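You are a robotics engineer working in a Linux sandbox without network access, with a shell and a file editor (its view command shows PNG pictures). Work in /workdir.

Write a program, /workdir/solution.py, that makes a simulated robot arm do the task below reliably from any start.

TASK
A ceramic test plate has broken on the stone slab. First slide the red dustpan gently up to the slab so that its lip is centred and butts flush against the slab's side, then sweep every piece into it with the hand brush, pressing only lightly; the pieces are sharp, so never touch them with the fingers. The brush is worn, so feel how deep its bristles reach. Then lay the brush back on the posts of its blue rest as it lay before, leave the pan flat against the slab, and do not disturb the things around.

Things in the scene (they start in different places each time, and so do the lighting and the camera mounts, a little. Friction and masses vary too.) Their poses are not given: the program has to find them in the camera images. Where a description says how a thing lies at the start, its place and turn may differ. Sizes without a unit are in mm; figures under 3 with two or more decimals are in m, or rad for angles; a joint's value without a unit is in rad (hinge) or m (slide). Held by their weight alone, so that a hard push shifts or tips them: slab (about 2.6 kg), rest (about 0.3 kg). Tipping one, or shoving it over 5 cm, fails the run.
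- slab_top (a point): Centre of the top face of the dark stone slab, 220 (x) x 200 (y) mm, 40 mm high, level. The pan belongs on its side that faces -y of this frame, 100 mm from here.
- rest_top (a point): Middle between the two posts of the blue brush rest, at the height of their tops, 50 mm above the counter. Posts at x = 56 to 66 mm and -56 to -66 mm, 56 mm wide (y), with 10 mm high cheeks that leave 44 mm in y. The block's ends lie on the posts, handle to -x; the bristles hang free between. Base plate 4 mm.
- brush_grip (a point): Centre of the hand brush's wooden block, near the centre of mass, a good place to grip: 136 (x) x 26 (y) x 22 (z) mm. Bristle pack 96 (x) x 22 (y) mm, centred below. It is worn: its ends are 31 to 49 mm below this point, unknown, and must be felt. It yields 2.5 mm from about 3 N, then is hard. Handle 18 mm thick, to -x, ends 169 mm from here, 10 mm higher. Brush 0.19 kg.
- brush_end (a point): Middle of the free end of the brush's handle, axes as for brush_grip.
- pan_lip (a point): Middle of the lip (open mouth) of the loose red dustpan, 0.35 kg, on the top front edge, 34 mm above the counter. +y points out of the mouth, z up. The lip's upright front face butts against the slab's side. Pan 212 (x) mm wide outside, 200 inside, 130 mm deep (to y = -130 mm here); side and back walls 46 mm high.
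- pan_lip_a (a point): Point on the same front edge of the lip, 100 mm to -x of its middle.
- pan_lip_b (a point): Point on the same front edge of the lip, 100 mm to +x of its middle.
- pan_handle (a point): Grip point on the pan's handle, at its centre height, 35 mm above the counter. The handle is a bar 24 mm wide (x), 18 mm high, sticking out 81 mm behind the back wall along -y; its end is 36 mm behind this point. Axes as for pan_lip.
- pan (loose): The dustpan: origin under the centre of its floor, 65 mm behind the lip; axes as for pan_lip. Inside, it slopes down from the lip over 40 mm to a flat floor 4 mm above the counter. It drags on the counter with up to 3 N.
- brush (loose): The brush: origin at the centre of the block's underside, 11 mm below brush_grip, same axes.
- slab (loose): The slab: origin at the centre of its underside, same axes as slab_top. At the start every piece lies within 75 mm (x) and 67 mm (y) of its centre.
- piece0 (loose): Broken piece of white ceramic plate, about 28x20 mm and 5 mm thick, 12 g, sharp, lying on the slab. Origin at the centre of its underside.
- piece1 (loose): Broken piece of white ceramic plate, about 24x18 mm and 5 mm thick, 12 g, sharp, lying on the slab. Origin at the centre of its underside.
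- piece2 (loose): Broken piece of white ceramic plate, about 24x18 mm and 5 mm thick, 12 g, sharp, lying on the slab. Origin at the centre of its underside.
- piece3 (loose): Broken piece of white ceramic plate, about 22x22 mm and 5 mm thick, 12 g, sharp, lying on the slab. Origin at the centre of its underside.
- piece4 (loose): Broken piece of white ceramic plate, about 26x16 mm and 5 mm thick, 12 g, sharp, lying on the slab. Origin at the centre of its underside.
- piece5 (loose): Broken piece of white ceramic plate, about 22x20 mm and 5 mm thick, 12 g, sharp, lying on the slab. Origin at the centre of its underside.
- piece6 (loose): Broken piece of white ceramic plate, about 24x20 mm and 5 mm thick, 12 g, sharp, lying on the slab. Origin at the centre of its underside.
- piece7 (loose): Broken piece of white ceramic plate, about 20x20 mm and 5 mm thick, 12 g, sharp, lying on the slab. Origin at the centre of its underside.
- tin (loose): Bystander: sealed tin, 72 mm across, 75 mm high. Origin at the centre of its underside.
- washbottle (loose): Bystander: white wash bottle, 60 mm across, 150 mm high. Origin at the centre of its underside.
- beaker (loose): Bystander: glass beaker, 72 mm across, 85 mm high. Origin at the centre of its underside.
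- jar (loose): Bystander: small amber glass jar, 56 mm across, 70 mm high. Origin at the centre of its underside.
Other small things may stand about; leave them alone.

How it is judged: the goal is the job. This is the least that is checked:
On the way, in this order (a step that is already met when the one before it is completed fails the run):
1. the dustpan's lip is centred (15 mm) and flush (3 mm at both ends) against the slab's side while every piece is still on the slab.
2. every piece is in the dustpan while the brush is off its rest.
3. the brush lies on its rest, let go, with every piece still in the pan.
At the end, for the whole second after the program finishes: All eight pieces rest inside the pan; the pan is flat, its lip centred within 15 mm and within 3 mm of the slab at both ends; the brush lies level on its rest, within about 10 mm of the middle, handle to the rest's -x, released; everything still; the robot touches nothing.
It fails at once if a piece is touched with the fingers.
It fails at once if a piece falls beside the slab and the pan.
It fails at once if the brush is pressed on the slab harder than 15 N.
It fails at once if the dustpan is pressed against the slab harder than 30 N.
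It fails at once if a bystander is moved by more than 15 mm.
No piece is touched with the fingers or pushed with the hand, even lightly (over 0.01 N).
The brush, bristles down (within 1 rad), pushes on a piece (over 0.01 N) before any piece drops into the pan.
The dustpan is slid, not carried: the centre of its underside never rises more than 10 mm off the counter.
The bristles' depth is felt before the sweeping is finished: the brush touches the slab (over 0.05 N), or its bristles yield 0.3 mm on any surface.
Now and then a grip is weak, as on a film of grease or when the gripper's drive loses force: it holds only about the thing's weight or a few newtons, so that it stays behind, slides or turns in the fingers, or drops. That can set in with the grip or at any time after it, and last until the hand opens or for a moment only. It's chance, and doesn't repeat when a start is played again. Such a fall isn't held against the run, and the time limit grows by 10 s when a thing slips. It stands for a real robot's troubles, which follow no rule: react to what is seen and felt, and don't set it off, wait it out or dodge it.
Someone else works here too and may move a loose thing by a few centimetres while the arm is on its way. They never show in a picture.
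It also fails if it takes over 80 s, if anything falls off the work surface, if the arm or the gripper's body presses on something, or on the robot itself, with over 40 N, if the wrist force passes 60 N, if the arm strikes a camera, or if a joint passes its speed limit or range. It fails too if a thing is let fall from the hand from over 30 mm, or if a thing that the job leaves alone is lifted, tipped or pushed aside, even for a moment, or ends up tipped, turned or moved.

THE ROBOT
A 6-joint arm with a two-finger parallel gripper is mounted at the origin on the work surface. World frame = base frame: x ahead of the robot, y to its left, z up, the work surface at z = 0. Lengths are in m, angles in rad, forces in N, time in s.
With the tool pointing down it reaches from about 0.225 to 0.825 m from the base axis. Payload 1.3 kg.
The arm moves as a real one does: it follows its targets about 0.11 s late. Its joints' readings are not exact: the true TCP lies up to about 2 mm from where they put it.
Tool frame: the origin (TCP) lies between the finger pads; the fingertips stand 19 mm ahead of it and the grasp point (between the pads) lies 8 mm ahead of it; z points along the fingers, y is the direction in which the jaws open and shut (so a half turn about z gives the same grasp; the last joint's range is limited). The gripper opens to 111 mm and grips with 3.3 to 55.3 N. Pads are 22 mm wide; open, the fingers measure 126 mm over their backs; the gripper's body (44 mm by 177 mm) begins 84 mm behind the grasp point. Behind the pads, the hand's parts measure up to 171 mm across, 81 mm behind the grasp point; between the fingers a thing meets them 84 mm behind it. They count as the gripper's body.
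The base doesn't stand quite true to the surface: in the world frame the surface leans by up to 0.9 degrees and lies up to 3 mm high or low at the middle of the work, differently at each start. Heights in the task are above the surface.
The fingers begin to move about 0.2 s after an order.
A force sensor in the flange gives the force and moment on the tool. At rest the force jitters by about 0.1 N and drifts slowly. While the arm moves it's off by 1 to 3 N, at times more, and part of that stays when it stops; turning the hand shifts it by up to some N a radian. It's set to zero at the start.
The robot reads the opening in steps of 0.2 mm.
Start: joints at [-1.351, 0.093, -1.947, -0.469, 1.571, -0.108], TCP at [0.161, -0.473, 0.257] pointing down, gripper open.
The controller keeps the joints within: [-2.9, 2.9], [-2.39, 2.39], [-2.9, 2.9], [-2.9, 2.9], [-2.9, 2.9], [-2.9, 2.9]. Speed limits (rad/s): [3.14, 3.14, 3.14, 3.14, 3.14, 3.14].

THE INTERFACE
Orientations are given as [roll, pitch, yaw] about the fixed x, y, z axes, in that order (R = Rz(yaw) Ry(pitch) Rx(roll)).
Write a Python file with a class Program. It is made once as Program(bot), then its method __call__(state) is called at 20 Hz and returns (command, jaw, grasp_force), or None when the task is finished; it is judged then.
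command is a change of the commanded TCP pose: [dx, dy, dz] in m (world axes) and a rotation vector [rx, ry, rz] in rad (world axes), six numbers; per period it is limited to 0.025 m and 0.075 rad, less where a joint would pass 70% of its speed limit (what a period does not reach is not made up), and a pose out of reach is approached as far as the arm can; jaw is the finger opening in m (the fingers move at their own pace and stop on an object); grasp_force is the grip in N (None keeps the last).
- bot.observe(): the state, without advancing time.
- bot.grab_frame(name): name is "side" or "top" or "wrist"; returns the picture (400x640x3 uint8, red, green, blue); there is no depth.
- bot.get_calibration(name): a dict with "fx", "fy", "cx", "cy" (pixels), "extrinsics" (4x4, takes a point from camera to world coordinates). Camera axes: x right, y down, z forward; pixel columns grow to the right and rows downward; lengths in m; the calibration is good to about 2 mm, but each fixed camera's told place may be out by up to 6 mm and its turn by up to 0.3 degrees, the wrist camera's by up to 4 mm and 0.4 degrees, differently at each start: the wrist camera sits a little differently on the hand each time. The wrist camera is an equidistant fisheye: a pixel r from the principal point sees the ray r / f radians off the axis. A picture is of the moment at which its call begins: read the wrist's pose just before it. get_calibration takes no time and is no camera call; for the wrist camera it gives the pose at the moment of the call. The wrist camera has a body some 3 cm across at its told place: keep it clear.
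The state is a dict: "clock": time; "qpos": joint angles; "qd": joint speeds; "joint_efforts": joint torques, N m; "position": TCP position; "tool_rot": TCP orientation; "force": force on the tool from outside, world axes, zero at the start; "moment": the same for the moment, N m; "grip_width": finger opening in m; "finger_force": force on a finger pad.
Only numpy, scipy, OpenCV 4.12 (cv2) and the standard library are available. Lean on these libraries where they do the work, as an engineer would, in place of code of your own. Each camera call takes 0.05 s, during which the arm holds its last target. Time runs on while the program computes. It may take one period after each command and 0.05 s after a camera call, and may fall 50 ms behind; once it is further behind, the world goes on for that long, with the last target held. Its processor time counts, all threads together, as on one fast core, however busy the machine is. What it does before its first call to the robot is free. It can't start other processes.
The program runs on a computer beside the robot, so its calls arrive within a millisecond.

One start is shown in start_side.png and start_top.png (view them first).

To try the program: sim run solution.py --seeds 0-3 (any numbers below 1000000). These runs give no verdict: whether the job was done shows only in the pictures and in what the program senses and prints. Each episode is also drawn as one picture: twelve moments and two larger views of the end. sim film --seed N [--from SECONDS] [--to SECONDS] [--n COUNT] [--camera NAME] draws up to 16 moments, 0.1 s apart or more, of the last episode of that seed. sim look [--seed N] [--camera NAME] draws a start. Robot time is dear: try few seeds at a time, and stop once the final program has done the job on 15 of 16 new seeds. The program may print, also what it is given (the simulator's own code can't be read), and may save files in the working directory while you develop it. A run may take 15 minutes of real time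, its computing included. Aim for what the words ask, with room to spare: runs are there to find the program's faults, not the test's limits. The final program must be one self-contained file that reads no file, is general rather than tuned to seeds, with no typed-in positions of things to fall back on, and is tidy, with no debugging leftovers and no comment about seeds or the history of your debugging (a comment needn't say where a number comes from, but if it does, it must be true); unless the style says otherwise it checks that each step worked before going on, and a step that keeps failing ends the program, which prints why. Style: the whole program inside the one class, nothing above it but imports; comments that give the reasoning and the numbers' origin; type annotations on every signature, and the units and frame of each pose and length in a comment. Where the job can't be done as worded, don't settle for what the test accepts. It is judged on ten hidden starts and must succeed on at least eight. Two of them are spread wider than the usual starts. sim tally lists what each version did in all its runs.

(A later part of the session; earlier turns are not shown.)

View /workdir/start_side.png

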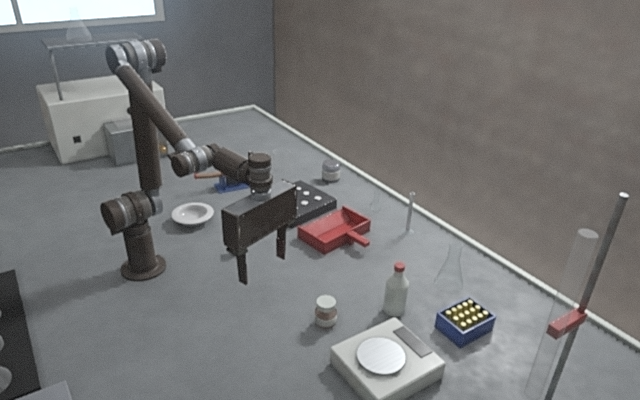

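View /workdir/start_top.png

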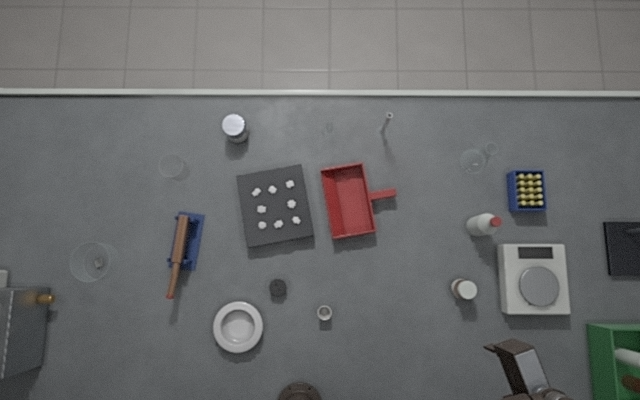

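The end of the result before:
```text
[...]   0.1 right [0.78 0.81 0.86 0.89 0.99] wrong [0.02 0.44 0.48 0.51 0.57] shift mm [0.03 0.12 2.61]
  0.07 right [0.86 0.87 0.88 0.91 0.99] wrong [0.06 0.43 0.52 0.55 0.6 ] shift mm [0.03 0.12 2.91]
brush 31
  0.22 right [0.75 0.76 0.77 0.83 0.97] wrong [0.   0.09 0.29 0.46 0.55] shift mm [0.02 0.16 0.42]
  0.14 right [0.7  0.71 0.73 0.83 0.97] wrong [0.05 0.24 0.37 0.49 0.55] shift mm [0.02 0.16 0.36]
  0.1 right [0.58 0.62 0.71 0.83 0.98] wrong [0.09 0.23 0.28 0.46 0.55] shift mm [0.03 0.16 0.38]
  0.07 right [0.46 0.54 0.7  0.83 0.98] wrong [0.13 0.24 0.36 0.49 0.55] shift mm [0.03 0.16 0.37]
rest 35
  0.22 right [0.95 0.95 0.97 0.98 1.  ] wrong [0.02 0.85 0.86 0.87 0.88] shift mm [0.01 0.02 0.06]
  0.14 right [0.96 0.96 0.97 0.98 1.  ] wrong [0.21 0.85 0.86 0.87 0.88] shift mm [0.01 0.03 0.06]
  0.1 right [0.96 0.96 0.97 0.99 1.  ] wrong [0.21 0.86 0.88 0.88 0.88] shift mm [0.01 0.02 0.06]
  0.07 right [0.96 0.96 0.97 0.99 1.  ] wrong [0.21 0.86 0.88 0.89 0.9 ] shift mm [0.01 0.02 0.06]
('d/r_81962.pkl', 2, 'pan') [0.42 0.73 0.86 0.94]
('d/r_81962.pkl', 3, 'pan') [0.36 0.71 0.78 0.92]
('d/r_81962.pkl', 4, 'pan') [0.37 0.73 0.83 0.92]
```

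```bash
cd /workdir && cat > e2.py <<'EOF'
from ed import *
rep('''        return points, normals, edges, drop[np.arange(len(peak)), peak] > .22
''','''        # Glare on the pan spills red over the shade around it, which leaves only a faint step.
        return points, normals, edges, drop[np.arange(len(peak)), peak] > (.10 if name == "pan" else .22)
''')
rep('''for _, share in fits) < .85:''','''for _, share in fits) < .90:''')
rep('''    def rise(self, height''','''    def settle(self) -> Generator:
        """Make the target agree with where the free arm rests: it starts some mm from its target.
        It can sway by several mm after a move, so the most central pose of 0.6 s is taken."""
        poses = []
        for _ in range(12):
            yield from self.step(self.target)
            poses.append(self.tool())
        self.target = poses[np.argmin(np.linalg.norm(poses - np.median(poses, axis=0), axis=(1, 2)))]

    def rise(self, height''')
rep('''            return (yield from self.reach(self.target @ off, .05, .3, 8.))
''','''            yield from self.settle()
            return (yield from self.reach(grasp(), .05, .3, 8.))
''')
rep('''            self.pan_offset(self.look(), .005 if attempt == 0 else 0., .005)
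            # The arm starts some mm from its target; at rest here, the two must agree.
            yield from self.wait(.1)
            self.target = self.tool()
''','''            yield from self.settle()
            self.pan_offset(self.look(), .005 if attempt == 0 else 0., .005)
''')
rep('''            self.say("the brush has missed the middle of its rest; aiming again")
            yield from self.lift_brush()
''','''            self.say("the brush has missed the middle of its rest; aiming again")
            yield from self.lift_brush()
            yield from self.settle()
''')
rep('''        for _ in range(4):
            self.jaw = .080
            yield from self.rise(.10)
            yield from self.reach(self.pose(z=.075) @ self.pan_grasp())
            self.require(self.look(), "pan")
            if (yield from self.close_in("pan", self.pan_grasp)):
''','''        for height in (.075, .150, .075, .150):  # m over the handle; a higher look shows more of the pan
            self.jaw = .080
            yield from self.rise(.10)
            yield from self.reach(self.pose(z=height) @ self.pan_grasp())
            if self.locate(self.look(), "pan") and (yield from self.close_in("pan", self.pan_grasp)):
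''')
save()
EOF
python3 e2.py && awk 'length>110{print FILENAME": "FNR": "length}' solution.py; sh run.sh 106,109 | tee o.txt; for n in $(grep -o 'r_[0-9]*' o.txt | cut -d_ -f2); do python3 off.py $n; done; n=$(grep -o 'film_[0-9]*' o.txt | head -1 | cut -d_ -f2); python3 ends.py $n
```

View /workdir/e.png

```text
seed 106: ran (87.59 s, 1.44 s of it while the program computed)
  peaks (forces smoothed over 0.04 s; joint_speed as a share of its limit): {'wrist_N': 6.85, 'joint_speed': 0.42}
  printed:
     14.1 s  the lip is -0.2 mm off centre and -0.6 mm from the slab
     18.7 s  the fingers have lost the 26 mm block; taking it anew
     30.9 s  the bristles reach 33.8 mm deep; sweeping at x = -33 mm
     38.7 s  the bristles reach 34.2 mm deep; sweeping at x = +27 mm
     47.1 s  the bristles reach 34.5 mm deep; sweeping at x = +19 mm
     55.4 s  the bristles reach 34.3 mm deep; sweeping at x = +11 mm
     63.6 s  the bristles reach 34.0 mm deep; sweeping at x = +1 mm
     71.7 s  the bristles reach 34.2 mm deep; sweeping at x = +0 mm
    d/r_81962.pkl
    d/r_81962.pkl
    d/r_81962.pkl
    d/r_81962.pkl
    d/r_81962.pkl
    d/r_81962.pkl
     84.1 s  the brush lies 2.4 mm from the middle of its rest
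    d/r_81962.pkl
    d/r_81962.pkl
     86.1 s  the lip is -0.5 mm off centre and -0.8 mm from the slab
     86.1 s  done: the slab is clear and 2929 mm^2 of ceramic lie in the pan
    d/r_81962.pkl
seed 109: ran (46.53 s, 0.47 s of it while the program computed)
  peaks (forces smoothed over 0.04 s; joint_speed as a share of its limit): {'wrist_N': 8.54, 'joint_speed': 0.4}
  printed:
     14.8 s  the lip is -1.3 mm off centre and 0.1 mm from the slab
     24.3 s  the bristles reach 30.0 mm deep; sweeping at x = -28 mm
     31.9 s  the bristles reach 30.5 mm deep; sweeping at x = +29 mm
     43.5 s  the brush lies 2.9 mm from the middle of its rest
     45.2 s  the lip is -0.8 mm off centre and -0.6 mm from the slab
     45.2 s  done: the slab is clear and 2822 mm^2 of ceramic lie in the pan
    d/r_21033.pkl
seed 106 drawn, picture: /workdir/pics/film_57_106.png
seed 109 drawn, picture: /workdir/pics/film_57_109.png
2 run
81962
  0.0 [ 161.1 -468.8  252.8] [ 0.0  0.0 -0.0] [-0.0  0.0 -0.0] dock_pan/reach/glide
  3.7 [ 601.6 -167.2  238.7] [ 0.2  4.9 -4.7] [ 0.8 -0.6  0.0] dock_pan/settle
  5.0 [ 564.4 -349.1  117.1] [ 0.2  0.1 -0.3] [ 0.2 -0.1 -0.1] dock_pan/grip_pan/reach/wait
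  6.4 [ 565.8 -347.2   42.1] [-0.3 -0.2 -0.3] [-0.0  0.1 -0.1] dock_pan/grip_pan/close_in/reach/wait
  7.2 [ 565.7 -347.3   42.1] [-0.3 -0.0 -0.3] [ 0.0  0.1 -0.0] dock_pan/grip_pan/set_jaw/wait
  9.0 [ 557.8 -268.8   43.1] [-1.8 -3.3 -0.5] [-0.1  0.1 -0.4] dock_pan/slide_pan/wait
 14.1 [ 508.9 -100.0  232.1] [-0.4  0.2 -0.8] [-0.0  0.1 -0.2] dock_pan/check_pan/reach/wait
 16.0 [479.8 286.7 151.3] [ 0.8 -0.3 -0.3] [ 0.0 -0.0 -0.0] take_brush/inspect_brush/reach/wait
 17.5 [510.5 284.8  74.9] [-0.5 -0.4 -0.5] [-0.0  0.1 -0.1] take_brush/close_in/reach/wait
 18.1 [510.2 284.8  74.7] [-0.2 -0.4 -0.2] [-0.0  0.0 -0.1] take_brush/set_jaw/wait
 21.1 [444.2 295.7 190.9] [-1.0 -0.2 -0.9] [-0.0  0.1 -0.0] recover_brush/find_brush/reach/wait
 21.5 [443.5 295.0 189.9] [ 1.0 -1.9  0.1] [-0.0 -0.0 -0.3] recover_brush/find_brush/reach/wait
 22.5 [480.1 283.6 151.9] [-1.1  3.4 -0.4] [0.2 0.1 0.2] take_brush/inspect_brush/reach/wait
 24.0 [508.7 282.9  75.2] [-0.3 -0.9 -0.5] [-0.1  0.0 -0.1] take_brush/close_in/reach/wait
 24.7 [508.6 282.4  74.9] [-0.1 -0.4 -0.2] [-0.1  0.0 -0.1] take_brush/set_jaw/wait
 25.9 [507.7 282.1 152.2] [ 0.8 -0.1  1.5] [ 0.1 -0.2 -0.1] take_brush/lift_brush/reach/wait
 28.1 [541.6  93.0 112.8] [-0.1 -3.0 -1.1] [-0.3  0.1 -0.3] sweep/reach/wait
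 34.4 [520.2 -81.5  90.2] [3.5 7.6 7.1] [ 0.1 -0.8  0.5] sweep/stroke/glide
 36.5 [541.5 118.0  98.4] [ 0.2 -1.0  0.1] [-0.0 -0.0 -0.1] sweep/reach/wait
 42.6 [580.4 -86.1  89.0] [3.7 8.0 8.3] [ 0.0 -0.9  0.8] sweep/stroke/glide
 45.0 [542.1 114.6  98.4] [-0.5 -0.2  0.5] [-0.0 -0.0 -0.1] sweep/reach/wait
 45.1 [542.0 114.5  98.6] [-0.5 -0.1  0.4] [ 0.0 -0.0 -0.1] sweep/reach/wait
 51.1 [574.1 -86.0  91.6] [2.2 7.7 6.4] [ 0.1 -0.5  0.5] sweep/stroke/glide
 53.4 [541.8 114.1  98.7] [-0.5 -0.2  0.4] [-0.0 -0.0 -0.1] sweep/reach/wait
 59.4 [565.4 -85.1  92.3] [2.0 7.5 5.9] [ 0.1 -0.5  0.4] sweep/stroke/glide
 61.6 [542.0 115.0  98.8] [-0.4 -0.5  0.1] [-0.0 -0.0 -0.1] sweep/reach/wait
 61.7 [541.9 115.1  98.9] [-0.3 -0.6  0.1] [-0.0 -0.0 -0.1] sweep/reach/wait
 67.6 [555.3 -85.4  90.0] [3.1 7.8 7.4] [ 0.1 -0.8  0.5] sweep/stroke/glide
 69.8 [541.8 114.7  98.3] [-0.4 -0.4  0.4] [-0.1 -0.0 -0.1] sweep/reach/wait
 75.6 [555.4 -85.1  92.4] [1.9 7.5 5.7] [ 0.1 -0.5  0.4] sweep/stroke/glide
 76.6 [557.4 -75.8 138.7] [-0.1 -1.8  0.2] [-0.0 -0.0 -0.2] return_brush/lift_brush/reach/wait
 79.2 [508.0 288.8 138.2] [-0.1 -0.0 -0.1] [-0.0  0.0 -0.1] return_brush/reach/wait
 81.4 [507.8 287.9  81.1] [-0.3 -0.1 -0.2] [ 0.0  0.0 -0.1] return_brush/reach/wait
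 84.1 [480.9 291.6 154.2] [-1.9  1.7 -0.5] [0.2 0.2 0.1] return_brush/inspect_brush/reach/wait
 86.1 [505.0 -98.4 234.0] [ 0.8 -0.7 -0.5] [-0.1  0.1  0.1] check_pan/reach/wait
81962
  0.0 [ 161.1 -468.8  252.8] [ 0.0  0.0 -0.0] [-0.0  0.0 -0.0] dock_pan/reach/glide
  3.7 [ 601.6 -167.2  238.7] [ 0.2  4.9 -4.7] [ 0.8 -0.6  0.0] dock_pan/settle
  5.0 [ 564.4 -349.1  117.1] [ 0.2  0.1 -0.3] [ 0.2 -0.1 -0.1] dock_pan/grip_pan/reach/wait
  6.4 [ 565.8 -347.2   42.1] [-0.3 -0.2 -0.3] [-0.0  0.1 -0.1] dock_pan/grip_pan/close_in/reach/wait
  7.2 [ 565.7 -347.3   42.1] [-0.3 -0.0 -0.3] [ 0.0  0.1 -0.0] dock_pan/grip_pan/set_jaw/wait
  9.0 [ 557.8 -268.8   43.1] [-1.8 -3.3 -0.5] [-0.1  0.1 -0.4] dock_pan/slide_pan/wait
 14.1 [ 508.9 -100.0  232.1] [-0.4  0.2 -0.8] [-0.0  0.1 -0.2] dock_pan/check_pan/reach/wait
 16.0 [479.8 286.7 151.3] [ 0.8 -0.3 -0.3] [ 0.0 -0.0 -0.0] take_brush/inspect_brush/reach/wait
 17.5 [510.5 284.8  74.9] [-0.5 -0.4 -0.5] [-0.0  0.1 -0.1] take_brush/close_in/reach/wait
 18.1 [510.2 284.8  74.7] [-0.2 -0.4 -0.2] [-0.0  0.0 -0.1] take_brush/set_jaw/wait
 21.1 [444.2 295.7 190.9] [-1.0 -0.2 -0.9] [-0.0  0.1 -0.0] recover_brush/find_brush/reach/wait
 21.5 [443.5 295.0 189.9] [ 1.0 -1.9  0.1] [-0.0 -0.0 -0.3] recover_brush/find_brush/reach/wait
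 22.5 [480.1 283.6 151.9] [-1.1  3.4 -0.4] [0.2 0.1 0.2] take_brush/inspect_brush/reach/wait
 24.0 [508.7 282.9  75.2] [-0.3 -0.9 -0.5] [-0.1  0.0 -0.1] take_brush/close_in/reach/wait
 24.7 [508.6 282.4  74.9] [-0.1 -0.4 -0.2] [-0.1  0.0 -0.1] take_brush/set_jaw/wait
 25.9 [507.7 282.1 152.2] [ 0.8 -0.1  1.5] [ 0.1 -0.2 -0.1] take_brush/lift_brush/reach/wait
 28.1 [541.6  93.0 112.8] [-0.1 -3.0 -1.1] [-0.3  0.1 -0.3] sweep/reach/wait
 34.4 [520.2 -81.5  90.2] [3.5 7.6 7.1] [ 0.1 -0.8  0.5] sweep/stroke/glide
 36.5 [541.5 118.0  98.4] [ 0.2 -1.0  0.1] [-0.0 -0.0 -0.1] sweep/reach/wait
 42.6 [580.4 -86.1  89.0] [3.7 8.0 8.3] [ 0.0 -0.9  0.8] sweep/stroke/glide
 45.0 [542.1 114.6  98.4] [-0.5 -0.2  0.5] [-0.0 -0.0 -0.1] sweep/reach/wait
 45.1 [542.0 114.5  98.6] [-0.5 -0.1  0.4] [ 0.0 -0.0 -0.1] sweep/reach/wait
 51.1 [574.1 -86.0  91.6] [2.2 7.7 6.4] [ 0.1 -0.5  0.5] sweep/stroke/glide
 53.4 [541.8 114.1  98.7] [-0.5 -0.2  0.4] [-0.0 -0.0 -0.1] sweep/reach/wait
 59.4 [565.4 -85.1  92.3] [2.0 7.5 5.9] [ 0.1 -0.5  0.4] sweep/stroke/glide
 61.6 [542.0 115.0  98.8] [-0.4 -0.5  0.1] [-0.0 -0.0 -0.1] sweep/reach/wait
 61.7 [541.9 115.1  98.9] [-0.3 -0.6  0.1] [-0.0 -0.0 -0.1] sweep/reach/wait
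 67.6 [555.3 -85.4  90.0] [3.1 7.8 7.4] [ 0.1 -0.8  0.5] sweep/stroke/glide
 69.8 [541.8 114.7  98.3] [-0.4 -0.4  0.4] [-0.1 -0.0 -0.1] sweep/reach/wait
 75.6 [555.4 -85.1  92.4] [1.9 7.5 5.7] [ 0.1 -0.5  0.4] sweep/stroke/glide
 76.6 [557.4 -75.8 138.7] [-0.1 -1.8  0.2] [-0.0 -0.0 -0.2] return_brush/lift_brush/reach/wait
 79.2 [508.0 288.8 138.2] [-0.1 -0.0 -0.1] [-0.0  0.0 -0.1] return_brush/reach/wait
 81.4 [507.8 287.9  81.1] [-0.3 -0.1 -0.2] [ 0.0  0.0 -0.1] return_brush/reach/wait
 84.1 [480.9 291.6 154.2] [-1.9  1.7 -0.5] [0.2 0.2 0.1] return_brush/inspect_brush/reach/wait
 86.1 [505.0 -98.4 234.0] [ 0.8 -0.7 -0.5] [-0.1  0.1  0.1] check_pan/reach/wait
81962
  0.0 [ 161.1 -468.8  252.8] [ 0.0  0.0 -0.0] [-0.0  0.0 -0.0] dock_pan/reach/glide
  3.7 [ 601.6 -167.2  238.7] [ 0.2  4.9 -4.7] [ 0.8 -0.6  0.0] dock_pan/settle
  5.0 [ 564.4 -349.1  117.1] [ 0.2  0.1 -0.3] [ 0.2 -0.1 -0.1] dock_pan/grip_pan/reach/wait
  6.4 [ 565.8 -347.2   42.1] [-0.3 -0.2 -0.3] [-0.0  0.1 -0.1] dock_pan/grip_pan/close_in/reach/wait
  7.2 [ 565.7 -347.3   42.1] [-0.3 -0.0 -0.3] [ 0.0  0.1 -0.0] dock_pan/grip_pan/set_jaw/wait
  9.0 [ 557.8 -268.8   43.1] [-1.8 -3.3 -0.5] [-0.1  0.1 -0.4] dock_pan/slide_pan/wait
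 14.1 [ 508.9 -100.0  232.1] [-0.4  0.2 -0.8] [-0.0  0.1 -0.2] dock_pan/check_pan/reach/wait
 16.0 [479.8 286.7 151.3] [ 0.8 -0.3 -0.3] [ 0.0 -0.0 -0.0] take_brush/inspect_brush/reach/wait
 17.5 [510.5 284.8  74.9] [-0.5 -0.4 -0.5] [-0.0  0.1 -0.1] take_brush/close_in/reach/wait
 18.1 [510.2 284.8  74.7] [-0.2 -0.4 -0.2] [-0.0  0.0 -0.1] take_brush/set_jaw/wait
 21.1 [444.2 295.7 190.9] [-1.0 -0.2 -0.9] [-0.0  0.1 -0.0] recover_brush/find_brush/reach/wait
 21.5 [443.5 295.0 189.9] [ 1.0 -1.9  0.1] [-0.0 -0.0 -0.3] recover_brush/find_brush/reach/wait
 22.5 [480.1 283.6 151.9] [-1.1  3.4 -0.4] [0.2 0.1 0.2] take_brush/inspect_brush/reach/wait
 24.0 [508.7 282.9  75.2] [-0.3 -0.9 -0.5] [-0.1  0.0 -0.1] take_brush/close_in/reach/wait
 24.7 [508.6 282.4  74.9] [-0.1 -0.4 -0.2] [-0.1  0.0 -0.1] take_brush/set_jaw/wait
 25.9 [507.7 282.1 152.2] [ 0.8 -0.1  1.5] [ 0.1 -0.2 -0.1] take_brush/lift_brush/reach/wait
 28.1 [541.6  93.0 112.8] [-0.1 -3.0 -1.1] [-0.3  0.1 -0.3] sweep/reach/wait
 34.4 [520.2 -81.5  90.2] [3.5 7.6 7.1] [ 0.1 -0.8  0.5] sweep/stroke/glide
 36.5 [541.5 118.0  98.4] [ 0.2 -1.0  0.1] [-0.0 -0.0 -0.1] sweep/reach/wait
 42.6 [580.4 -86.1  89.0] [3.7 8.0 8.3] [ 0.0 -0.9  0.8] sweep/stroke/glide
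 45.0 [542.1 114.6  98.4] [-0.5 -0.2  0.5] [-0.0 -0.0 -0.1] sweep/reach/wait
 45.1 [542.0 114.5  98.6] [-0.5 -0.1  0.4] [ 0.0 -0.0 -0.1] sweep/reach/wait
 51.1 [574.1 -86.0  91.6] [2.2 7.7 6.4] [ 0.1 -0.5  0.5] sweep/stroke/glide
 53.4 [541.8 114.1  98.7] [-0.5 -0.2  0.4] [-0.0 -0.0 -0.1] sweep/reach/wait
 59.4 [565.4 -85.1  92.3] [2.0 7.5 5.9] [ 0.1 -0.5  0.4] sweep/stroke/glide
 61.6 [542.0 115.0  98.8] [-0.4 -0.5  0.1] [-0.0 -0.0 -0.1] sweep/reach/wait
 61.7 [541.9 115.1  98.9] [-0.3 -0.6  0.1] [-0.0 -0.0 -0.1] sweep/reach/wait
 67.6 [555.3 -85.4  90.0] [3.1 7.8 7.4] [ 0.1 -0.8  0.5] sweep/stroke/glide
 69.8 [541.8 114.7  98.3] [-0.4 -0.4  0.4] [-0.1 -0.0 -0.1] sweep/reach/wait
 75.6 [555.4 -85.1  92.4] [1.9 7.5 5.7] [ 0.1 -0.5  0.4] sweep/stroke/glide
 76.6 [557.4 -75.8 138.7] [-0.1 -1.8  0.2] [-0.0 -0.0 -0.2] return_brush/lift_brush/reach/wait
 79.2 [508.0 288.8 138.2] [-0.1 -0.0 -0.1] [-0.0  0.0 -0.1] return_brush/reach/wait
 81.4 [507.8 287.9  81.1] [-0.3 -0.1 -0.2] [ 0.0  0.0 -0.1] return_brush/reach/wait
 84.1 [480.9 291.6 154.2] [-1.9  1.7 -0.5] [0.2 0.2 0.1] return_brush/inspect_brush/reach/wait
 86.1 [505.0 -98.4 234.0] [ 0.8 -0.7 -0.5] [-0.1  0.1  0.1] check_pan/reach/wait
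81962
  0.0 [ 161.1 -468.8  252.8] [ 0.0  0.0 -0.0] [-0.0  0.0 -0.0] dock_pan/reach/glide
  3.7 [ 601.6 -167.2  238.7] [ 0.2  4.9 -4.7] [ 0.8 -0.6  0.0] dock_pan/settle
  5.0 [ 564.4 -349.1  117.1] [ 0.2  0.1 -0.3] [ 0.2 -0.1 -0.1] dock_pan/grip_pan/reach/wait
  6.4 [ 565.8 -347.2   42.1] [-0.3 -0.2 -0.3] [-0.0  0.1 -0.1] dock_pan/grip_pan/close_in/reach/wait
  7.2 [ 565.7 -347.3   42.1] [-0.3 -0.0 -0.3] [ 0.0  0.1 -0.0] dock_pan/grip_pan/set_jaw/wait
  9.0 [ 557.8 -268.8   43.1] [-1.8 -3.3 -0.5] [-0.1  0.1 -0.4] dock_pan/slide_pan/wait
 14.1 [ 508.9 -100.0  232.1] [-0.4  0.2 -0.8] [-0.0  0.1 -0.2] dock_pan/check_pan/reach/wait
 16.0 [479.8 286.7 151.3] [ 0.8 -0.3 -0.3] [ 0.0 -0.0 -0.0] take_brush/inspect_brush/reach/wait
 17.5 [510.5 284.8  74.9] [-0.5 -0.4 -0.5] [-0.0  0.1 -0.1] take_brush/close_in/reach/wait
 18.1 [510.2 284.8  74.7] [-0.2 -0.4 -0.2] [-0.0  0.0 -0.1] take_brush/set_jaw/wait
 21.1 [444.2 295.7 190.9] [-1.0 -0.2 -0.9] [-0.0  0.1 -0.0] recover_brush/find_brush/reach/wait
 21.5 [443.5 295.0 189.9] [ 1.0 -1.9  0.1] [-0.0 -0.0 -0.3] recover_brush/find_brush/reach/wait
 22.5 [480.1 283.6 151.9] [-1.1  3.4 -0.4] [0.2 0.1 0.2] take_brush/inspect_brush/reach/wait
 24.0 [508.7 282.9  75.2] [-0.3 -0.9 -0.5] [-0.1  0.0 -0.1] take_brush/close_in/reach/wait
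 24.7 [508.6 282.4  74.9] [-0.1 -0.4 -0.2] [-0.1  0.0 -0.1] take_brush/set_jaw/wait
 25.9 [507.7 282.1 152.2] [ 0.8 -0.1  1.5] [ 0.1 -0.2 -0.1] take_brush/lift_brush/reach/wait
 28.1 [541.6  93.0 112.8] [-0.1 -3.0 -1.1] [-0.3  0.1 -0.3] sweep/reach/wait
 34.4 [520.2 -81.5  90.2] [3.5 7.6 7.1] [ 0.1 -0.8  0.5] sweep/stroke/glide
 36.5 [541.5 118.0  98.4] [ 0.2 -1.0  0.1] [-0.0 -0.0 -0.1] sweep/reach/wait
 42.6 [580.4 -86.1  89.0] [3.7 8.0 8.3] [ 0.0 -0.9  0.8] sweep/stroke/glide
 45.0 [542.1 114.6  98.4] [-0.5 -0.2  0.5] [-0.0 -0.0 -0.1] sweep/reach/wait
 45.1 [542.0 114.5  98.6] [-0.5 -0.1  0.4] [ 0.0 -0.0 -0.1] sweep/reach/wait
 51.1 [574.1 -86.0  91.6] [2.2 7.7 6.4] [ 0.1 -0.5  0.5] sweep/stroke/glide
 53.4 [541.8 114.1  98.7] [-0.5 -0.2  0.4] [-0.0 -0.0 -0.1] sweep/reach/wait
 59.4 [565.4 -85.1  92.3] [2.0 7.5 5.9] [ 0.1 -0.5  0.4] sweep/stroke/glide
 61.6 [542.0 115.0  98.8] [-0.4 -0.5  0.1] [-0.0 -0.0 -0.1] sweep/reach/wait
 61.7 [541.9 115.1  98.9] [-0.3 -0.6  0.1] [-0.0 -0.0 -0.1] sweep/reach/wait
 67.6 [555.3 -85.4  90.0] [3.1 7.8 7.4] [ 0.1 -0.8  0.5] sweep/stroke/glide
 69.8 [541.8 114.7  98.3] [-0.4 -0.4  0.4] [-0.1 -0.0 -0.1] sweep/reach/wait
 75.6 [555.4 -85.1  92.4] [1.9 7.5 5.7] [ 0.1 -0.5  0.4] sweep/stroke/glide
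 76.6 [557.4 -75.8 138.7] [-0.1 -1.8  0.2] [-0.0 -0.0 -0.2] return_brush/lift_brush/reach/wait
 79.2 [508.0 288.8 138.2] [-0.1 -0.0 -0.1] [-0.0  0.0 -0.1] return_brush/reach/wait
 81.4 [507.8 287.9  81.1] [-0.3 -0.1 -0.2] [ 0.0  0.0 -0.1] return_brush/reach/wait
 84.1 [480.9 291.6 154.2] [-1.9  1.7 -0.5] [0.2 0.2 0.1] return_brush/inspect_brush/reach/wait
 86.1 [505.0 -98.4 234.0] [ 0.8 -0.7 -0.5] [-0.1  0.1  0.1] check_pan/reach/wait
81962
  0.0 [ 161.1 -468.8  252.8] [ 0.0  0.0 -0.0] [-0.0  0.0 -0.0] dock_pan/reach/glide
  3.7 [ 601.6 -167.2  238.7] [ 0.2  4.9 -4.7] [ 0.8 -0.6  0.0] dock_pan/settle
  5.0 [ 564.4 -349.1  117.1] [ 0.2  0.1 -0.3] [ 0.2 -0.1 -0.1] dock_pan/grip_pan/reach/wait
  6.4 [ 565.8 -347.2   42.1] [-0.3 -0.2 -0.3] [-0.0  0.1 -0.1] dock_pan/grip_pan/close_in/reach/wait
  7.2 [ 565.7 -347.3   42.1] [-0.3 -0.0 -0.3] [ 0.0  0.1 -0.0] dock_pan/grip_pan/set_jaw/wait
  9.0 [ 557.8 -268.8   43.1] [-1.8 -3.3 -0.5] [-0.1  0.1 -0.4] dock_pan/slide_pan/wait
 14.1 [ 508.9 -100.0  232.1] [-0.4  0.2 -0.8] [-0.0  0.1 -0.2] dock_pan/check_pan/reach/wait
 16.0 [479.8 286.7 151.3] [ 0.8 -0.3 -0.3] [ 0.0 -0.0 -0.0] take_brush/inspect_brush/reach/wait
 17.5 [510.5 284.8  74.9] [-0.5 -0.4 -0.5] [-0.0  0.1 -0.1] take_brush/close_in/reach/wait
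 18.1 [510.2 284.8  74.7] [-0.2 -0.4 -0.2] [-0.0  0.0 -0.1] take_brush/set_jaw/wait
 21.1 [444.2 295.7 190.9] [-1.0 -0.2 -0.9] [-0.0  0.1 -0.0] recover_brush/find_brush/reach/wait
 21.5 [443.5 295.0 189.9] [ 1.0 -1.9  0.1] [-0.0 -0.0 -0.3] recover_brush/find_brush/reach/wait
 22.5 [480.1 283.6 151.9] [-1.1  3.4 -0.4] [0.2 0.1 0.2] take_brush/inspect_brush/reach/wait
 24.0 [508.7 282.9  75.2] [-0.3 -0.9 -0.5] [-0.1  0.0 -0.1] take_brush/close_in/reach/wait
< truncated lines 196-200 >
 42.6 [580.4 -86.1  89.0] [3.7 8.0 8.3] [ 0.0 -0.9  0.8] sweep/stroke/glide
 45.0 [542.1 114.6  98.4] [-0.5 -0.2  0.5] [-0.0 -0.0 -0.1] sweep/reach/wait
 45.1 [542.0 114.5  98.6] [-0.5 -0.1  0.4] [ 0.0 -0.0 -0.1] sweep/reach/wait
 51.1 [574.1 -86.0  91.6] [2.2 7.7 6.4] [ 0.1 -0.5  0.5] sweep/stroke/glide
 53.4 [541.8 114.1  98.7] [-0.5 -0.2  0.4] [-0.0 -0.0 -0.1] sweep/reach/wait
 59.4 [565.4 -85.1  92.3] [2.0 7.5 5.9] [ 0.1 -0.5  0.4] sweep/stroke/glide
 61.6 [542.0 115.0  98.8] [-0.4 -0.5  0.1] [-0.0 -0.0 -0.1] sweep/reach/wait
 61.7 [541.9 115.1  98.9] [-0.3 -0.6  0.1] [-0.0 -0.0 -0.1] sweep/reach/wait
 67.6 [555.3 -85.4  90.0] [3.1 7.8 7.4] [ 0.1 -0.8  0.5] sweep/stroke/glide
 69.8 [541.8 114.7  98.3] [-0.4 -0.4  0.4] [-0.1 -0.0 -0.1] sweep/reach/wait
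 75.6 [555.4 -85.1  92.4] [1.9 7.5 5.7] [ 0.1 -0.5  0.4] sweep/stroke/glide
 76.6 [557.4 -75.8 138.7] [-0.1 -1.8  0.2] [-0.0 -0.0 -0.2] return_brush/lift_brush/reach/wait
 79.2 [508.0 288.8 138.2] [-0.1 -0.0 -0.1] [-0.0  0.0 -0.1] return_brush/reach/wait
 81.4 [507.8 287.9  81.1] [-0.3 -0.1 -0.2] [ 0.0  0.0 -0.1] return_brush/reach/wait
 84.1 [480.9 291.6 154.2] [-1.9  1.7 -0.5] [0.2 0.2 0.1] return_brush/inspect_brush/reach/wait
 86.1 [505.0 -98.4 234.0] [ 0.8 -0.7 -0.5] [-0.1  0.1  0.1] check_pan/reach/wait
81962
  0.0 [ 161.1 -468.8  252.8] [ 0.0  0.0 -0.0] [-0.0  0.0 -0.0] dock_pan/reach/glide
  3.7 [ 601.6 -167.2  238.7] [ 0.2  4.9 -4.7] [ 0.8 -0.6  0.0] dock_pan/settle
  5.0 [ 564.4 -349.1  117.1] [ 0.2  0.1 -0.3] [ 0.2 -0.1 -0.1] dock_pan/grip_pan/reach/wait
  6.4 [ 565.8 -347.2   42.1] [-0.3 -0.2 -0.3] [-0.0  0.1 -0.1] dock_pan/grip_pan/close_in/reach/wait
  7.2 [ 565.7 -347.3   42.1] [-0.3 -0.0 -0.3] [ 0.0  0.1 -0.0] dock_pan/grip_pan/set_jaw/wait
  9.0 [ 557.8 -268.8   43.1] [-1.8 -3.3 -0.5] [-0.1  0.1 -0.4] dock_pan/slide_pan/wait
 14.1 [ 508.9 -100.0  232.1] [-0.4  0.2 -0.8] [-0.0  0.1 -0.2] dock_pan/check_pan/reach/wait
 16.0 [479.8 286.7 151.3] [ 0.8 -0.3 -0.3] [ 0.0 -0.0 -0.0] take_brush/inspect_brush/reach/wait
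 17.5 [510.5 284.8  74.9] [-0.5 -0.4 -0.5] [-0.0  0.1 -0.1] take_brush/close_in/reach/wait
 18.1 [510.2 284.8  74.7] [-0.2 -0.4 -0.2] [-0.0  0.0 -0.1] take_brush/set_jaw/wait
 21.1 [444.2 295.7 190.9] [-1.0 -0.2 -0.9] [-0.0  0.1 -0.0] recover_brush/find_brush/reach/wait
 21.5 [443.5 295.0 189.9] [ 1.0 -1.9  0.1] [-0.0 -0.0 -0.3] recover_brush/find_brush/reach/wait
 22.5 [480.1 283.6 151.9] [-1.1  3.4 -0.4] [0.2 0.1 0.2] take_brush/inspect_brush/reach/wait
 24.0 [508.7 282.9  75.2] [-0.3 -0.9 -0.5] [-0.1  0.0 -0.1] take_brush/close_in/reach/wait
 24.7 [508.6 282.4  74.9] [-0.1 -0.4 -0.2] [-0.1  0.0 -0.1] take_brush/set_jaw/wait
 25.9 [507.7 282.1 152.2] [ 0.8 -0.1  1.5] [ 0.1 -0.2 -0.1] take_brush/lift_brush/reach/wait
 28.1 [541.6  93.0 112.8] [-0.1 -3.0 -1.1] [-0.3  0.1 -0.3] sweep/reach/wait
 34.4 [520.2 -81.5  90.2] [3.5 7.6 7.1] [ 0.1 -0.8  0.5] sweep/stroke/glide
 36.5 [541.5 118.0  98.4] [ 0.2 -1.0  0.1] [-0.0 -0.0 -0.1] sweep/reach/wait
 42.6 [580.4 -86.1  89.0] [3.7 8.0 8.3] [ 0.0 -0.9  0.8] sweep/stroke/glide
 45.0 [542.1 114.6  98.4] [-0.5 -0.2  0.5] [-0.0 -0.0 -0.1] sweep/reach/wait
 45.1 [542.0 114.5  98.6] [-0.5 -0.1  0.4] [ 0.0 -0.0 -0.1] sweep/reach/wait
 51.1 [574.1 -86.0  91.6] [2.2 7.7 6.4] [ 0.1 -0.5  0.5] sweep/stroke/glide
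 53.4 [541.8 114.1  98.7] [-0.5 -0.2  0.4] [-0.0 -0.0 -0.1] sweep/reach/wait
 59.4 [565.4 -85.1  92.3] [2.0 7.5 5.9] [ 0.1 -0.5  0.4] sweep/stroke/glide
 61.6 [542.0 115.0  98.8] [-0.4 -0.5  0.1] [-0.0 -0.0 -0.1] sweep/reach/wait
 61.7 [541.9 115.1  98.9] [-0.3 -0.6  0.1] [-0.0 -0.0 -0.1] sweep/reach/wait
 67.6 [555.3 -85.4  90.0] [3.1 7.8 7.4] [ 0.1 -0.8  0.5] sweep/stroke/glide
 69.8 [541.8 114.7  98.3] [-0.4 -0.4  0.4] [-0.1 -0.0 -0.1] sweep/reach/wait
 75.6 [555.4 -85.1  92.4] [1.9 7.5 5.7] [ 0.1 -0.5  0.4] sweep/stroke/glide
 76.6 [557.4 -75.8 138.7] [-0.1 -1.8  0.2] [-0.0 -0.0 -0.2] return_brush/lift_brush/reach/wait
 79.2 [508.0 288.8 138.2] [-0.1 -0.0 -0.1] [-0.0  0.0 -0.1] return_brush/reach/wait
 81.4 [507.8 287.9  81.1] [-0.3 -0.1 -0.2] [ 0.0  0.0 -0.1] return_brush/reach/wait
 84.1 [480.9 291.6 154.2] [-1.9  1.7 -0.5] [0.2 0.2 0.1] return_brush/inspect_brush/reach/wait
 86.1 [505.0 -98.4 234.0] [ 0.8 -0.7 -0.5] [-0.1  0.1  0.1] check_pan/reach/wait
81962
  0.0 [ 161.1 -468.8  252.8] [ 0.0  0.0 -0.0] [-0.0  0.0 -0.0] dock_pan/reach/glide
  3.7 [ 601.6 -167.2  238.7] [ 0.2  4.9 -4.7] [ 0.8 -0.6  0.0] dock_pan/settle
  5.0 [ 564.4 -349.1  117.1] [ 0.2  0.1 -0.3] [ 0.2 -0.1 -0.1] dock_pan/grip_pan/reach/wait
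  6.4 [ 565.8 -347.2   42.1] [-0.3 -0.2 -0.3] [-0.0  0.1 -0.1] dock_pan/grip_pan/close_in/reach/wait
  7.2 [ 565.7 -347.3   42.1] [-0.3 -0.0 -0.3] [ 0.0  0.1 -0.0] dock_pan/grip_pan/set_jaw/wait
  9.0 [ 557.8 -268.8   43.1] [-1.8 -3.3 -0.5] [-0.1  0.1 -0.4] dock_pan/slide_pan/wait
 14.1 [ 508.9 -100.0  232.1] [-0.4  0.2 -0.8] [-0.0  0.1 -0.2] dock_pan/check_pan/reach/wait
 16.0 [479.8 286.7 151.3] [ 0.8 -0.3 -0.3] [ 0.0 -0.0 -0.0] take_brush/inspect_brush/reach/wait
 17.5 [510.5 284.8  74.9] [-0.5 -0.4 -0.5] [-0.0  0.1 -0.1] take_brush/close_in/reach/wait
 18.1 [510.2 284.8  74.7] [-0.2 -0.4 -0.2] [-0.0  0.0 -0.1] take_brush/set_jaw/wait
 21.1 [444.2 295.7 190.9] [-1.0 -0.2 -0.9] [-0.0  0.1 -0.0] recover_brush/find_brush/reach/wait
 21.5 [443.5 295.0 189.9] [ 1.0 -1.9  0.1] [-0.0 -0.0 -0.3] recover_brush/find_brush/reach/wait
 22.5 [480.1 283.6 151.9] [-1.1  3.4 -0.4] [0.2 0.1 0.2] take_brush/inspect_brush/reach/wait
 24.0 [508.7 282.9  75.2] [-0.3 -0.9 -0.5] [-0.1  0.0 -0.1] take_brush/close_in/reach/wait
 24.7 [508.6 282.4  74.9] [-0.1 -0.4 -0.2] [-0.1  0.0 -0.1] take_brush/set_jaw/wait
 25.9 [507.7 282.1 152.2] [ 0.8 -0.1  1.5] [ 0.1 -0.2 -0.1] take_brush/lift_brush/reach/wait
 28.1 [541.6  93.0 112.8] [-0.1 -3.0 -1.1] [-0.3  0.1 -0.3] sweep/reach/wait
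 34.4 [520.2 -81.5  90.2] [3.5 7.6 7.1] [ 0.1 -0.8  0.5] sweep/stroke/glide
 36.5 [541.5 118.0  98.4] [ 0.2 -1.0  0.1] [-0.0 -0.0 -0.1] sweep/reach/wait
 42.6 [580.4 -86.1  89.0] [3.7 8.0 8.3] [ 0.0 -0.9  0.8] sweep/stroke/glide
 45.0 [542.1 114.6  98.4] [-0.5 -0.2  0.5] [-0.0 -0.0 -0.1] sweep/reach/wait
 45.1 [542.0 114.5  98.6] [-0.5 -0.1  0.4] [ 0.0 -0.0 -0.1] sweep/reach/wait
 51.1 [574.1 -86.0  91.6] [2.2 7.7 6.4] [ 0.1 -0.5  0.5] sweep/stroke/glide
 53.4 [541.8 114.1  98.7] [-0.5 -0.2  0.4] [-0.0 -0.0 -0.1] sweep/reach/wait
 59.4 [565.4 -85.1  92.3] [2.0 7.5 5.9] [ 0.1 -0.5  0.4] sweep/stroke/glide
 61.6 [542.0 115.0  98.8] [-0.4 -0.5  0.1] [-0.0 -0.0 -0.1] sweep/reach/wait
 61.7 [541.9 115.1  98.9] [-0.3 -0.6  0.1] [-0.0 -0.0 -0.1] sweep/reach/wait
 67.6 [555.3 -85.4  90.0] [3.1 7.8 7.4] [ 0.1 -0.8  0.5] sweep/stroke/glide
 69.8 [541.8 114.7  98.3] [-0.4 -0.4  0.4] [-0.1 -0.0 -0.1] sweep/reach/wait
 75.6 [555.4 -85.1  92.4] [1.9 7.5 5.7] [ 0.1 -0.5  0.4] sweep/stroke/glide
 76.6 [557.4 -75.8 138.7] [-0.1 -1.8  0.2] [-0.0 -0.0 -0.2] return_brush/lift_brush/reach/wait
 79.2 [508.0 288.8 138.2] [-0.1 -0.0 -0.1] [-0.0  0.0 -0.1] return_brush/reach/wait
 81.4 [507.8 287.9  81.1] [-0.3 -0.1 -0.2] [ 0.0  0.0 -0.1] return_brush/reach/wait
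 84.1 [480.9 291.6 154.2] [-1.9  1.7 -0.5] [0.2 0.2 0.1] return_brush/inspect_brush/reach/wait
 86.1 [505.0 -98.4 234.0] [ 0.8 -0.7 -0.5] [-0.1  0.1  0.1] check_pan/reach/wait
81962
  0.0 [ 161.1 -468.8  252.8] [ 0.0  0.0 -0.0] [-0.0  0.0 -0.0] dock_pan/reach/glide
  3.7 [ 601.6 -167.2  238.7] [ 0.2  4.9 -4.7] [ 0.8 -0.6  0.0] dock_pan/settle
  5.0 [ 564.4 -349.1  117.1] [ 0.2  0.1 -0.3] [ 0.2 -0.1 -0.1] dock_pan/grip_pan/reach/wait
  6.4 [ 565.8 -347.2   42.1] [-0.3 -0.2 -0.3] [-0.0  0.1 -0.1] dock_pan/grip_pan/close_in/reach/wait
  7.2 [ 565.7 -347.3   42.1] [-0.3 -0.0 -0.3] [ 0.0  0.1 -0.0] dock_pan/grip_pan/set_jaw/wait
  9.0 [ 557.8 -268.8   43.1] [-1.8 -3.3 -0.5] [-0.1  0.1 -0.4] dock_pan/slide_pan/wait
 14.1 [ 508.9 -100.0  232.1] [-0.4  0.2 -0.8] [-0.0  0.1 -0.2] dock_pan/check_pan/reach/wait
 16.0 [479.8 286.7 151.3] [ 0.8 -0.3 -0.3] [ 0.0 -0.0 -0.0] take_brush/inspect_brush/reach/wait
 17.5 [510.5 284.8  74.9] [-0.5 -0.4 -0.5] [-0.0  0.1 -0.1] take_brush/close_in/reach/wait
 18.1 [510.2 284.8  74.7] [-0.2 -0.4 -0.2] [-0.0  0.0 -0.1] take_brush/set_jaw/wait
 21.1 [444.2 295.7 190.9] [-1.0 -0.2 -0.9] [-0.0  0.1 -0.0] recover_brush/find_brush/reach/wait
 21.5 [443.5 295.0 189.9] [ 1.0 -1.9  0.1] [-0.0 -0.0 -0.3] recover_brush/find_brush/reach/wait
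 22.5 [480.1 283.6 151.9] [-1.1  3.4 -0.4] [0.2 0.1 0.2] take_brush/inspect_brush/reach/wait
 24.0 [508.7 282.9  75.2] [-0.3 -0.9 -0.5] [-0.1  0.0 -0.1] take_brush/close_in/reach/wait
 24.7 [508.6 282.4  74.9] [-0.1 -0.4 -0.2] [-0.1  0.0 -0.1] take_brush/set_jaw/wait
 25.9 [507.7 282.1 152.2] [ 0.8 -0.1  1.5] [ 0.1 -0.2 -0.1] take_brush/lift_brush/reach/wait
 28.1 [541.6  93.0 112.8] [-0.1 -3.0 -1.1] [-0.3  0.1 -0.3] sweep/reach/wait
 34.4 [520.2 -81.5  90.2] [3.5 7.6 7.1] [ 0.1 -0.8  0.5] sweep/stroke/glide
 36.5 [541.5 118.0  98.4] [ 0.2 -1.0  0.1] [-0.0 -0.0 -0.1] sweep/reach/wait
 42.6 [580.4 -86.1  89.0] [3.7 8.0 8.3] [ 0.0 -0.9  0.8] sweep/stroke/glide
 45.0 [542.1 114.6  98.4] [-0.5 -0.2  0.5] [-0.0 -0.0 -0.1] sweep/reach/wait
 45.1 [542.0 114.5  98.6] [-0.5 -0.1  0.4] [ 0.0 -0.0 -0.1] sweep/reach/wait
 51.1 [574.1 -86.0  91.6] [2.2 7.7 6.4] [ 0.1 -0.5  0.5] sweep/stroke/glide
 53.4 [541.8 114.1  98.7] [-0.5 -0.2  0.4] [-0.0 -0.0 -0.1] sweep/reach/wait
 59.4 [565.4 -85.1  92.3] [2.0 7.5 5.9] [ 0.1 -0.5  0.4] sweep/stroke/glide
 61.6 [542.0 115.0  98.8] [-0.4 -0.5  0.1] [-0.0 -0.0 -0.1] sweep/reach/wait
 61.7 [541.9 115.1  98.9] [-0.3 -0.6  0.1] [-0.0 -0.0 -0.1] sweep/reach/wait
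 67.6 [555.3 -85.4  90.0] [3.1 7.8 7.4] [ 0.1 -0.8  0.5] sweep/stroke/glide
 69.8 [541.8 114.7  98.3] [-0.4 -0.4  0.4] [-0.1 -0.0 -0.1] sweep/reach/wait
 75.6 [555.4 -85.1  92.4] [1.9 7.5 5.7] [ 0.1 -0.5  0.4] sweep/stroke/glide
 76.6 [557.4 -75.8 138.7] [-0.1 -1.8  0.2] [-0.0 -0.0 -0.2] return_brush/lift_brush/reach/wait
 79.2 [508.0 288.8 138.2] [-0.1 -0.0 -0.1] [-0.0  0.0 -0.1] return_brush/reach/wait
 81.4 [507.8 287.9  81.1] [-0.3 -0.1 -0.2] [ 0.0  0.0 -0.1] return_brush/reach/wait
 84.1 [480.9 291.6 154.2] [-1.9  1.7 -0.5] [0.2 0.2 0.1] return_brush/inspect_brush/reach/wait
 86.1 [505.0 -98.4 234.0] [ 0.8 -0.7 -0.5] [-0.1  0.1  0.1] check_pan/reach/wait
81962
  0.0 [ 161.1 -468.8  252.8] [ 0.0  0.0 -0.0] [-0.0  0.0 -0.0] dock_pan/reach/glide
  3.7 [ 601.6 -167.2  238.7] [ 0.2  4.9 -4.7] [ 0.8 -0.6  0.0] dock_pan/settle
  5.0 [ 564.4 -349.1  117.1] [ 0.2  0.1 -0.3] [ 0.2 -0.1 -0.1] dock_pan/grip_pan/reach/wait
  6.4 [ 565.8 -347.2   42.1] [-0.3 -0.2 -0.3] [-0.0  0.1 -0.1] dock_pan/grip_pan/close_in/reach/wait
  7.2 [ 565.7 -347.3   42.1] [-0.3 -0.0 -0.3] [ 0.0  0.1 -0.0] dock_pan/grip_pan/set_jaw/wait
  9.0 [ 557.8 -268.8   43.1] [-1.8 -3.3 -0.5] [-0.1  0.1 -0.4] dock_pan/slide_pan/wait
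 14.1 [ 508.9 -100.0  232.1] [-0.4  0.2 -0.8] [-0.0  0.1 -0.2] dock_pan/check_pan/reach/wait
 16.0 [479.8 286.7 151.3] [ 0.8 -0.3 -0.3] [ 0.0 -0.0 -0.0] take_brush/inspect_brush/reach/wait
 17.5 [510.5 284.8  74.9] [-0.5 -0.4 -0.5] [-0.0  0.1 -0.1] take_brush/close_in/reach/wait
 18.1 [510.2 284.8  74.7] [-0.2 -0.4 -0.2] [-0.0  0.0 -0.1] take_brush/set_jaw/wait
 21.1 [444.2 295.7 190.9] [-1.0 -0.2 -0.9] [-0.0  0.1 -0.0] recover_brush/find_brush/reach/wait
 21.5 [443.5 295.0 189.9] [ 1.0 -1.9  0.1] [-0.0 -0.0 -0.3] recover_brush/find_brush/reach/wait
 22.5 [480.1 283.6 151.9] [-1.1  3.4 -0.4] [0.2 0.1 0.2] take_brush/inspect_brush/reach/wait
 24.0 [508.7 282.9  75.2] [-0.3 -0.9 -0.5] [-0.1  0.0 -0.1] take_brush/close_in/reach/wait
 24.7 [508.6 282.4  74.9] [-0.1 -0.4 -0.2] [-0.1  0.0 -0.1] take_brush/set_jaw/wait
 25.9 [507.7 282.1 152.2] [ 0.8 -0.1  1.5] [ 0.1 -0.2 -0.1] take_brush/lift_brush/reach/wait
 28.1 [541.6  93.0 112.8] [-0.1 -3.0 -1.1] [-0.3  0.1 -0.3] sweep/reach/wait
 34.4 [520.2 -81.5  90.2] [3.5 7.6 7.1] [ 0.1 -0.8  0.5] sweep/stroke/glide
 36.5 [541.5 118.0  98.4] [ 0.2 -1.0  0.1] [-0.0 -0.0 -0.1] sweep/reach/wait
 42.6 [580.4 -86.1  89.0] [3.7 8.0 8.3] [ 0.0 -0.9  0.8] sweep/stroke/glide
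 45.0 [542.1 114.6  98.4] [-0.5 -0.2  0.5] [-0.0 -0.0 -0.1] sweep/reach/wait
 45.1 [542.0 114.5  98.6] [-0.5 -0.1  0.4] [ 0.0 -0.0 -0.1] sweep/reach/wait
 51.1 [574.1 -86.0  91.6] [2.2 7.7 6.4] [ 0.1 -0.5  0.5] sweep/stroke/glide
 53.4 [541.8 114.1  98.7] [-0.5 -0.2  0.4] [-0.0 -0.0 -0.1] sweep/reach/wait
 59.4 [565.4 -85.1  92.3] [2.0 7.5 5.9] [ 0.1 -0.5  0.4] sweep/stroke/glide
 61.6 [542.0 115.0  98.8] [-0.4 -0.5  0.1] [-0.0 -0.0 -0.1] sweep/reach/wait
 61.7 [541.9 115.1  98.9] [-0.3 -0.6  0.1] [-0.0 -0.0 -0.1] sweep/reach/wait
 67.6 [555.3 -85.4  90.0] [3.1 7.8 7.4] [ 0.1 -0.8  0.5] sweep/stroke/glide
 69.8 [541.8 114.7  98.3] [-0.4 -0.4  0.4] [-0.1 -0.0 -0.1] sweep/reach/wait
 75.6 [555.4 -85.1  92.4] [1.9 7.5 5.7] [ 0.1 -0.5  0.4] sweep/stroke/glide
 76.6 [557.4 -75.8 138.7] [-0.1 -1.8  0.2] [-0.0 -0.0 -0.2] return_brush/lift_brush/reach/wait
 79.2 [508.0 288.8 138.2] [-0.1 -0.0 -0.1] [-0.0  0.0 -0.1] return_brush/reach/wait
 81.4 [507.8 287.9  81.1] [-0.3 -0.1 -0.2] [ 0.0  0.0 -0.1] return_brush/reach/wait
 84.1 [480.9 291.6 154.2] [-1.9  1.7 -0.5] [0.2 0.2 0.1] return_brush/inspect_brush/reach/wait
 86.1 [505.0 -98.4 234.0] [ 0.8 -0.7 -0.5] [-0.1  0.1  0.1] check_pan/reach/wait
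21033
  0.0 [ 160.9 -471.2  255.8] [ 0.0  0.0 -0.0] [-0.0  0.0 -0.0] dock_pan/reach/glide
  4.0 [620.0   6.8 235.7] [-0.0  2.3 -1.7] [ 0.6 -0.3 -0.0] dock_pan/settle
  5.3 [ 599.8 -175.7  122.8] [-0.6 -1.2 -0.9] [ 0.1  0.0 -0.2] dock_pan/grip_pan/reach/wait
  6.7 [ 601.2 -175.6   47.1] [ 0.0 -0.8 -0.2] [-0.0  0.0 -0.1] dock_pan/grip_pan/close_in/reach/wait
  7.5 [ 601.7 -174.6   47.3] [-0.5 -1.7 -0.4] [-0.1  0.1 -0.2] dock_pan/grip_pan/set_jaw/wait
  9.3 [ 601.7 -102.5   48.9] [ 0.8 -1.3  0.7] [ 0.1 -0.2 -0.3] dock_pan/slide_pan/wait
 14.8 [561.0  73.8 231.5] [ 0.2 -1.0  0.1] [ 0.1 -0.0 -0.2] dock_pan/check_pan/reach/wait
 16.3 [546.9 372.1 152.0] [-0.5 -0.8 -1.0] [-0.1 -0.0 -0.1] take_brush/inspect_brush/reach/wait
 17.8 [579.8 379.1  69.5] [-1.2 -0.4 -0.6] [ 0.1  0.1 -0.1] take_brush/close_in/reach/wait
 18.5 [578.2 381.3  69.3] [ 0.4 -2.6 -0.4] [-0.4 -0.2 -0.1] take_brush/set_jaw/wait
 19.6 [578.2 379.6 124.8] [ 0.4 -0.9  1.0] [ 0.1 -0.1 -0.1] take_brush/lift_brush/reach/wait
 21.3 [611.9 259.8 110.3] [-0.5 -0.5 -1.5] [-0.0  0.1 -0.1] sweep/reach/wait
 27.9 [588.5  84.7  89.6] [2.7 7.6 5.2] [ 0.1 -0.5  0.3] sweep/stroke/glide
 29.7 [610.0 259.6  91.7] [-0.3 -0.6  0.1] [-0.0 -0.0 -0.1] sweep/reach/wait
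 35.3 [644.9  78.0  88.4] [ 3.1 11.3  6.6] [ 0.8 -0.6  0.5] sweep/stroke/glide
 37.6 [610.7 259.4  91.2] [-0.9 -0.2  1.1] [ 0.2 -0.1 -0.1] sweep/reach/wait
 38.3 [608.8 260.3 106.4] [ 1.1 -1.1  0.9] [ 0.0 -0.1 -0.2] return_brush/lift_brush/reach/wait
 39.5 [581.9 380.0 104.1] [-2.8  3.0 -0.3] [0.4 0.2 0.1] return_brush/reach/wait
 40.8 [579.2 384.5  75.6] [-0.2 -1.6 -0.3] [-0.0  0.0 -0.2] return_brush/reach/wait
 43.5 [549.6 384.0 148.3] [-0.1 -1.9 -0.4] [-0.0 -0.0 -0.2] return_brush/inspect_brush/reach/wait
 45.2 [565.4  69.9 229.2] [ 1.3 -0.7  1.1] [ 0.1 -0.2 -0.1] check_pan/reach/wait
```

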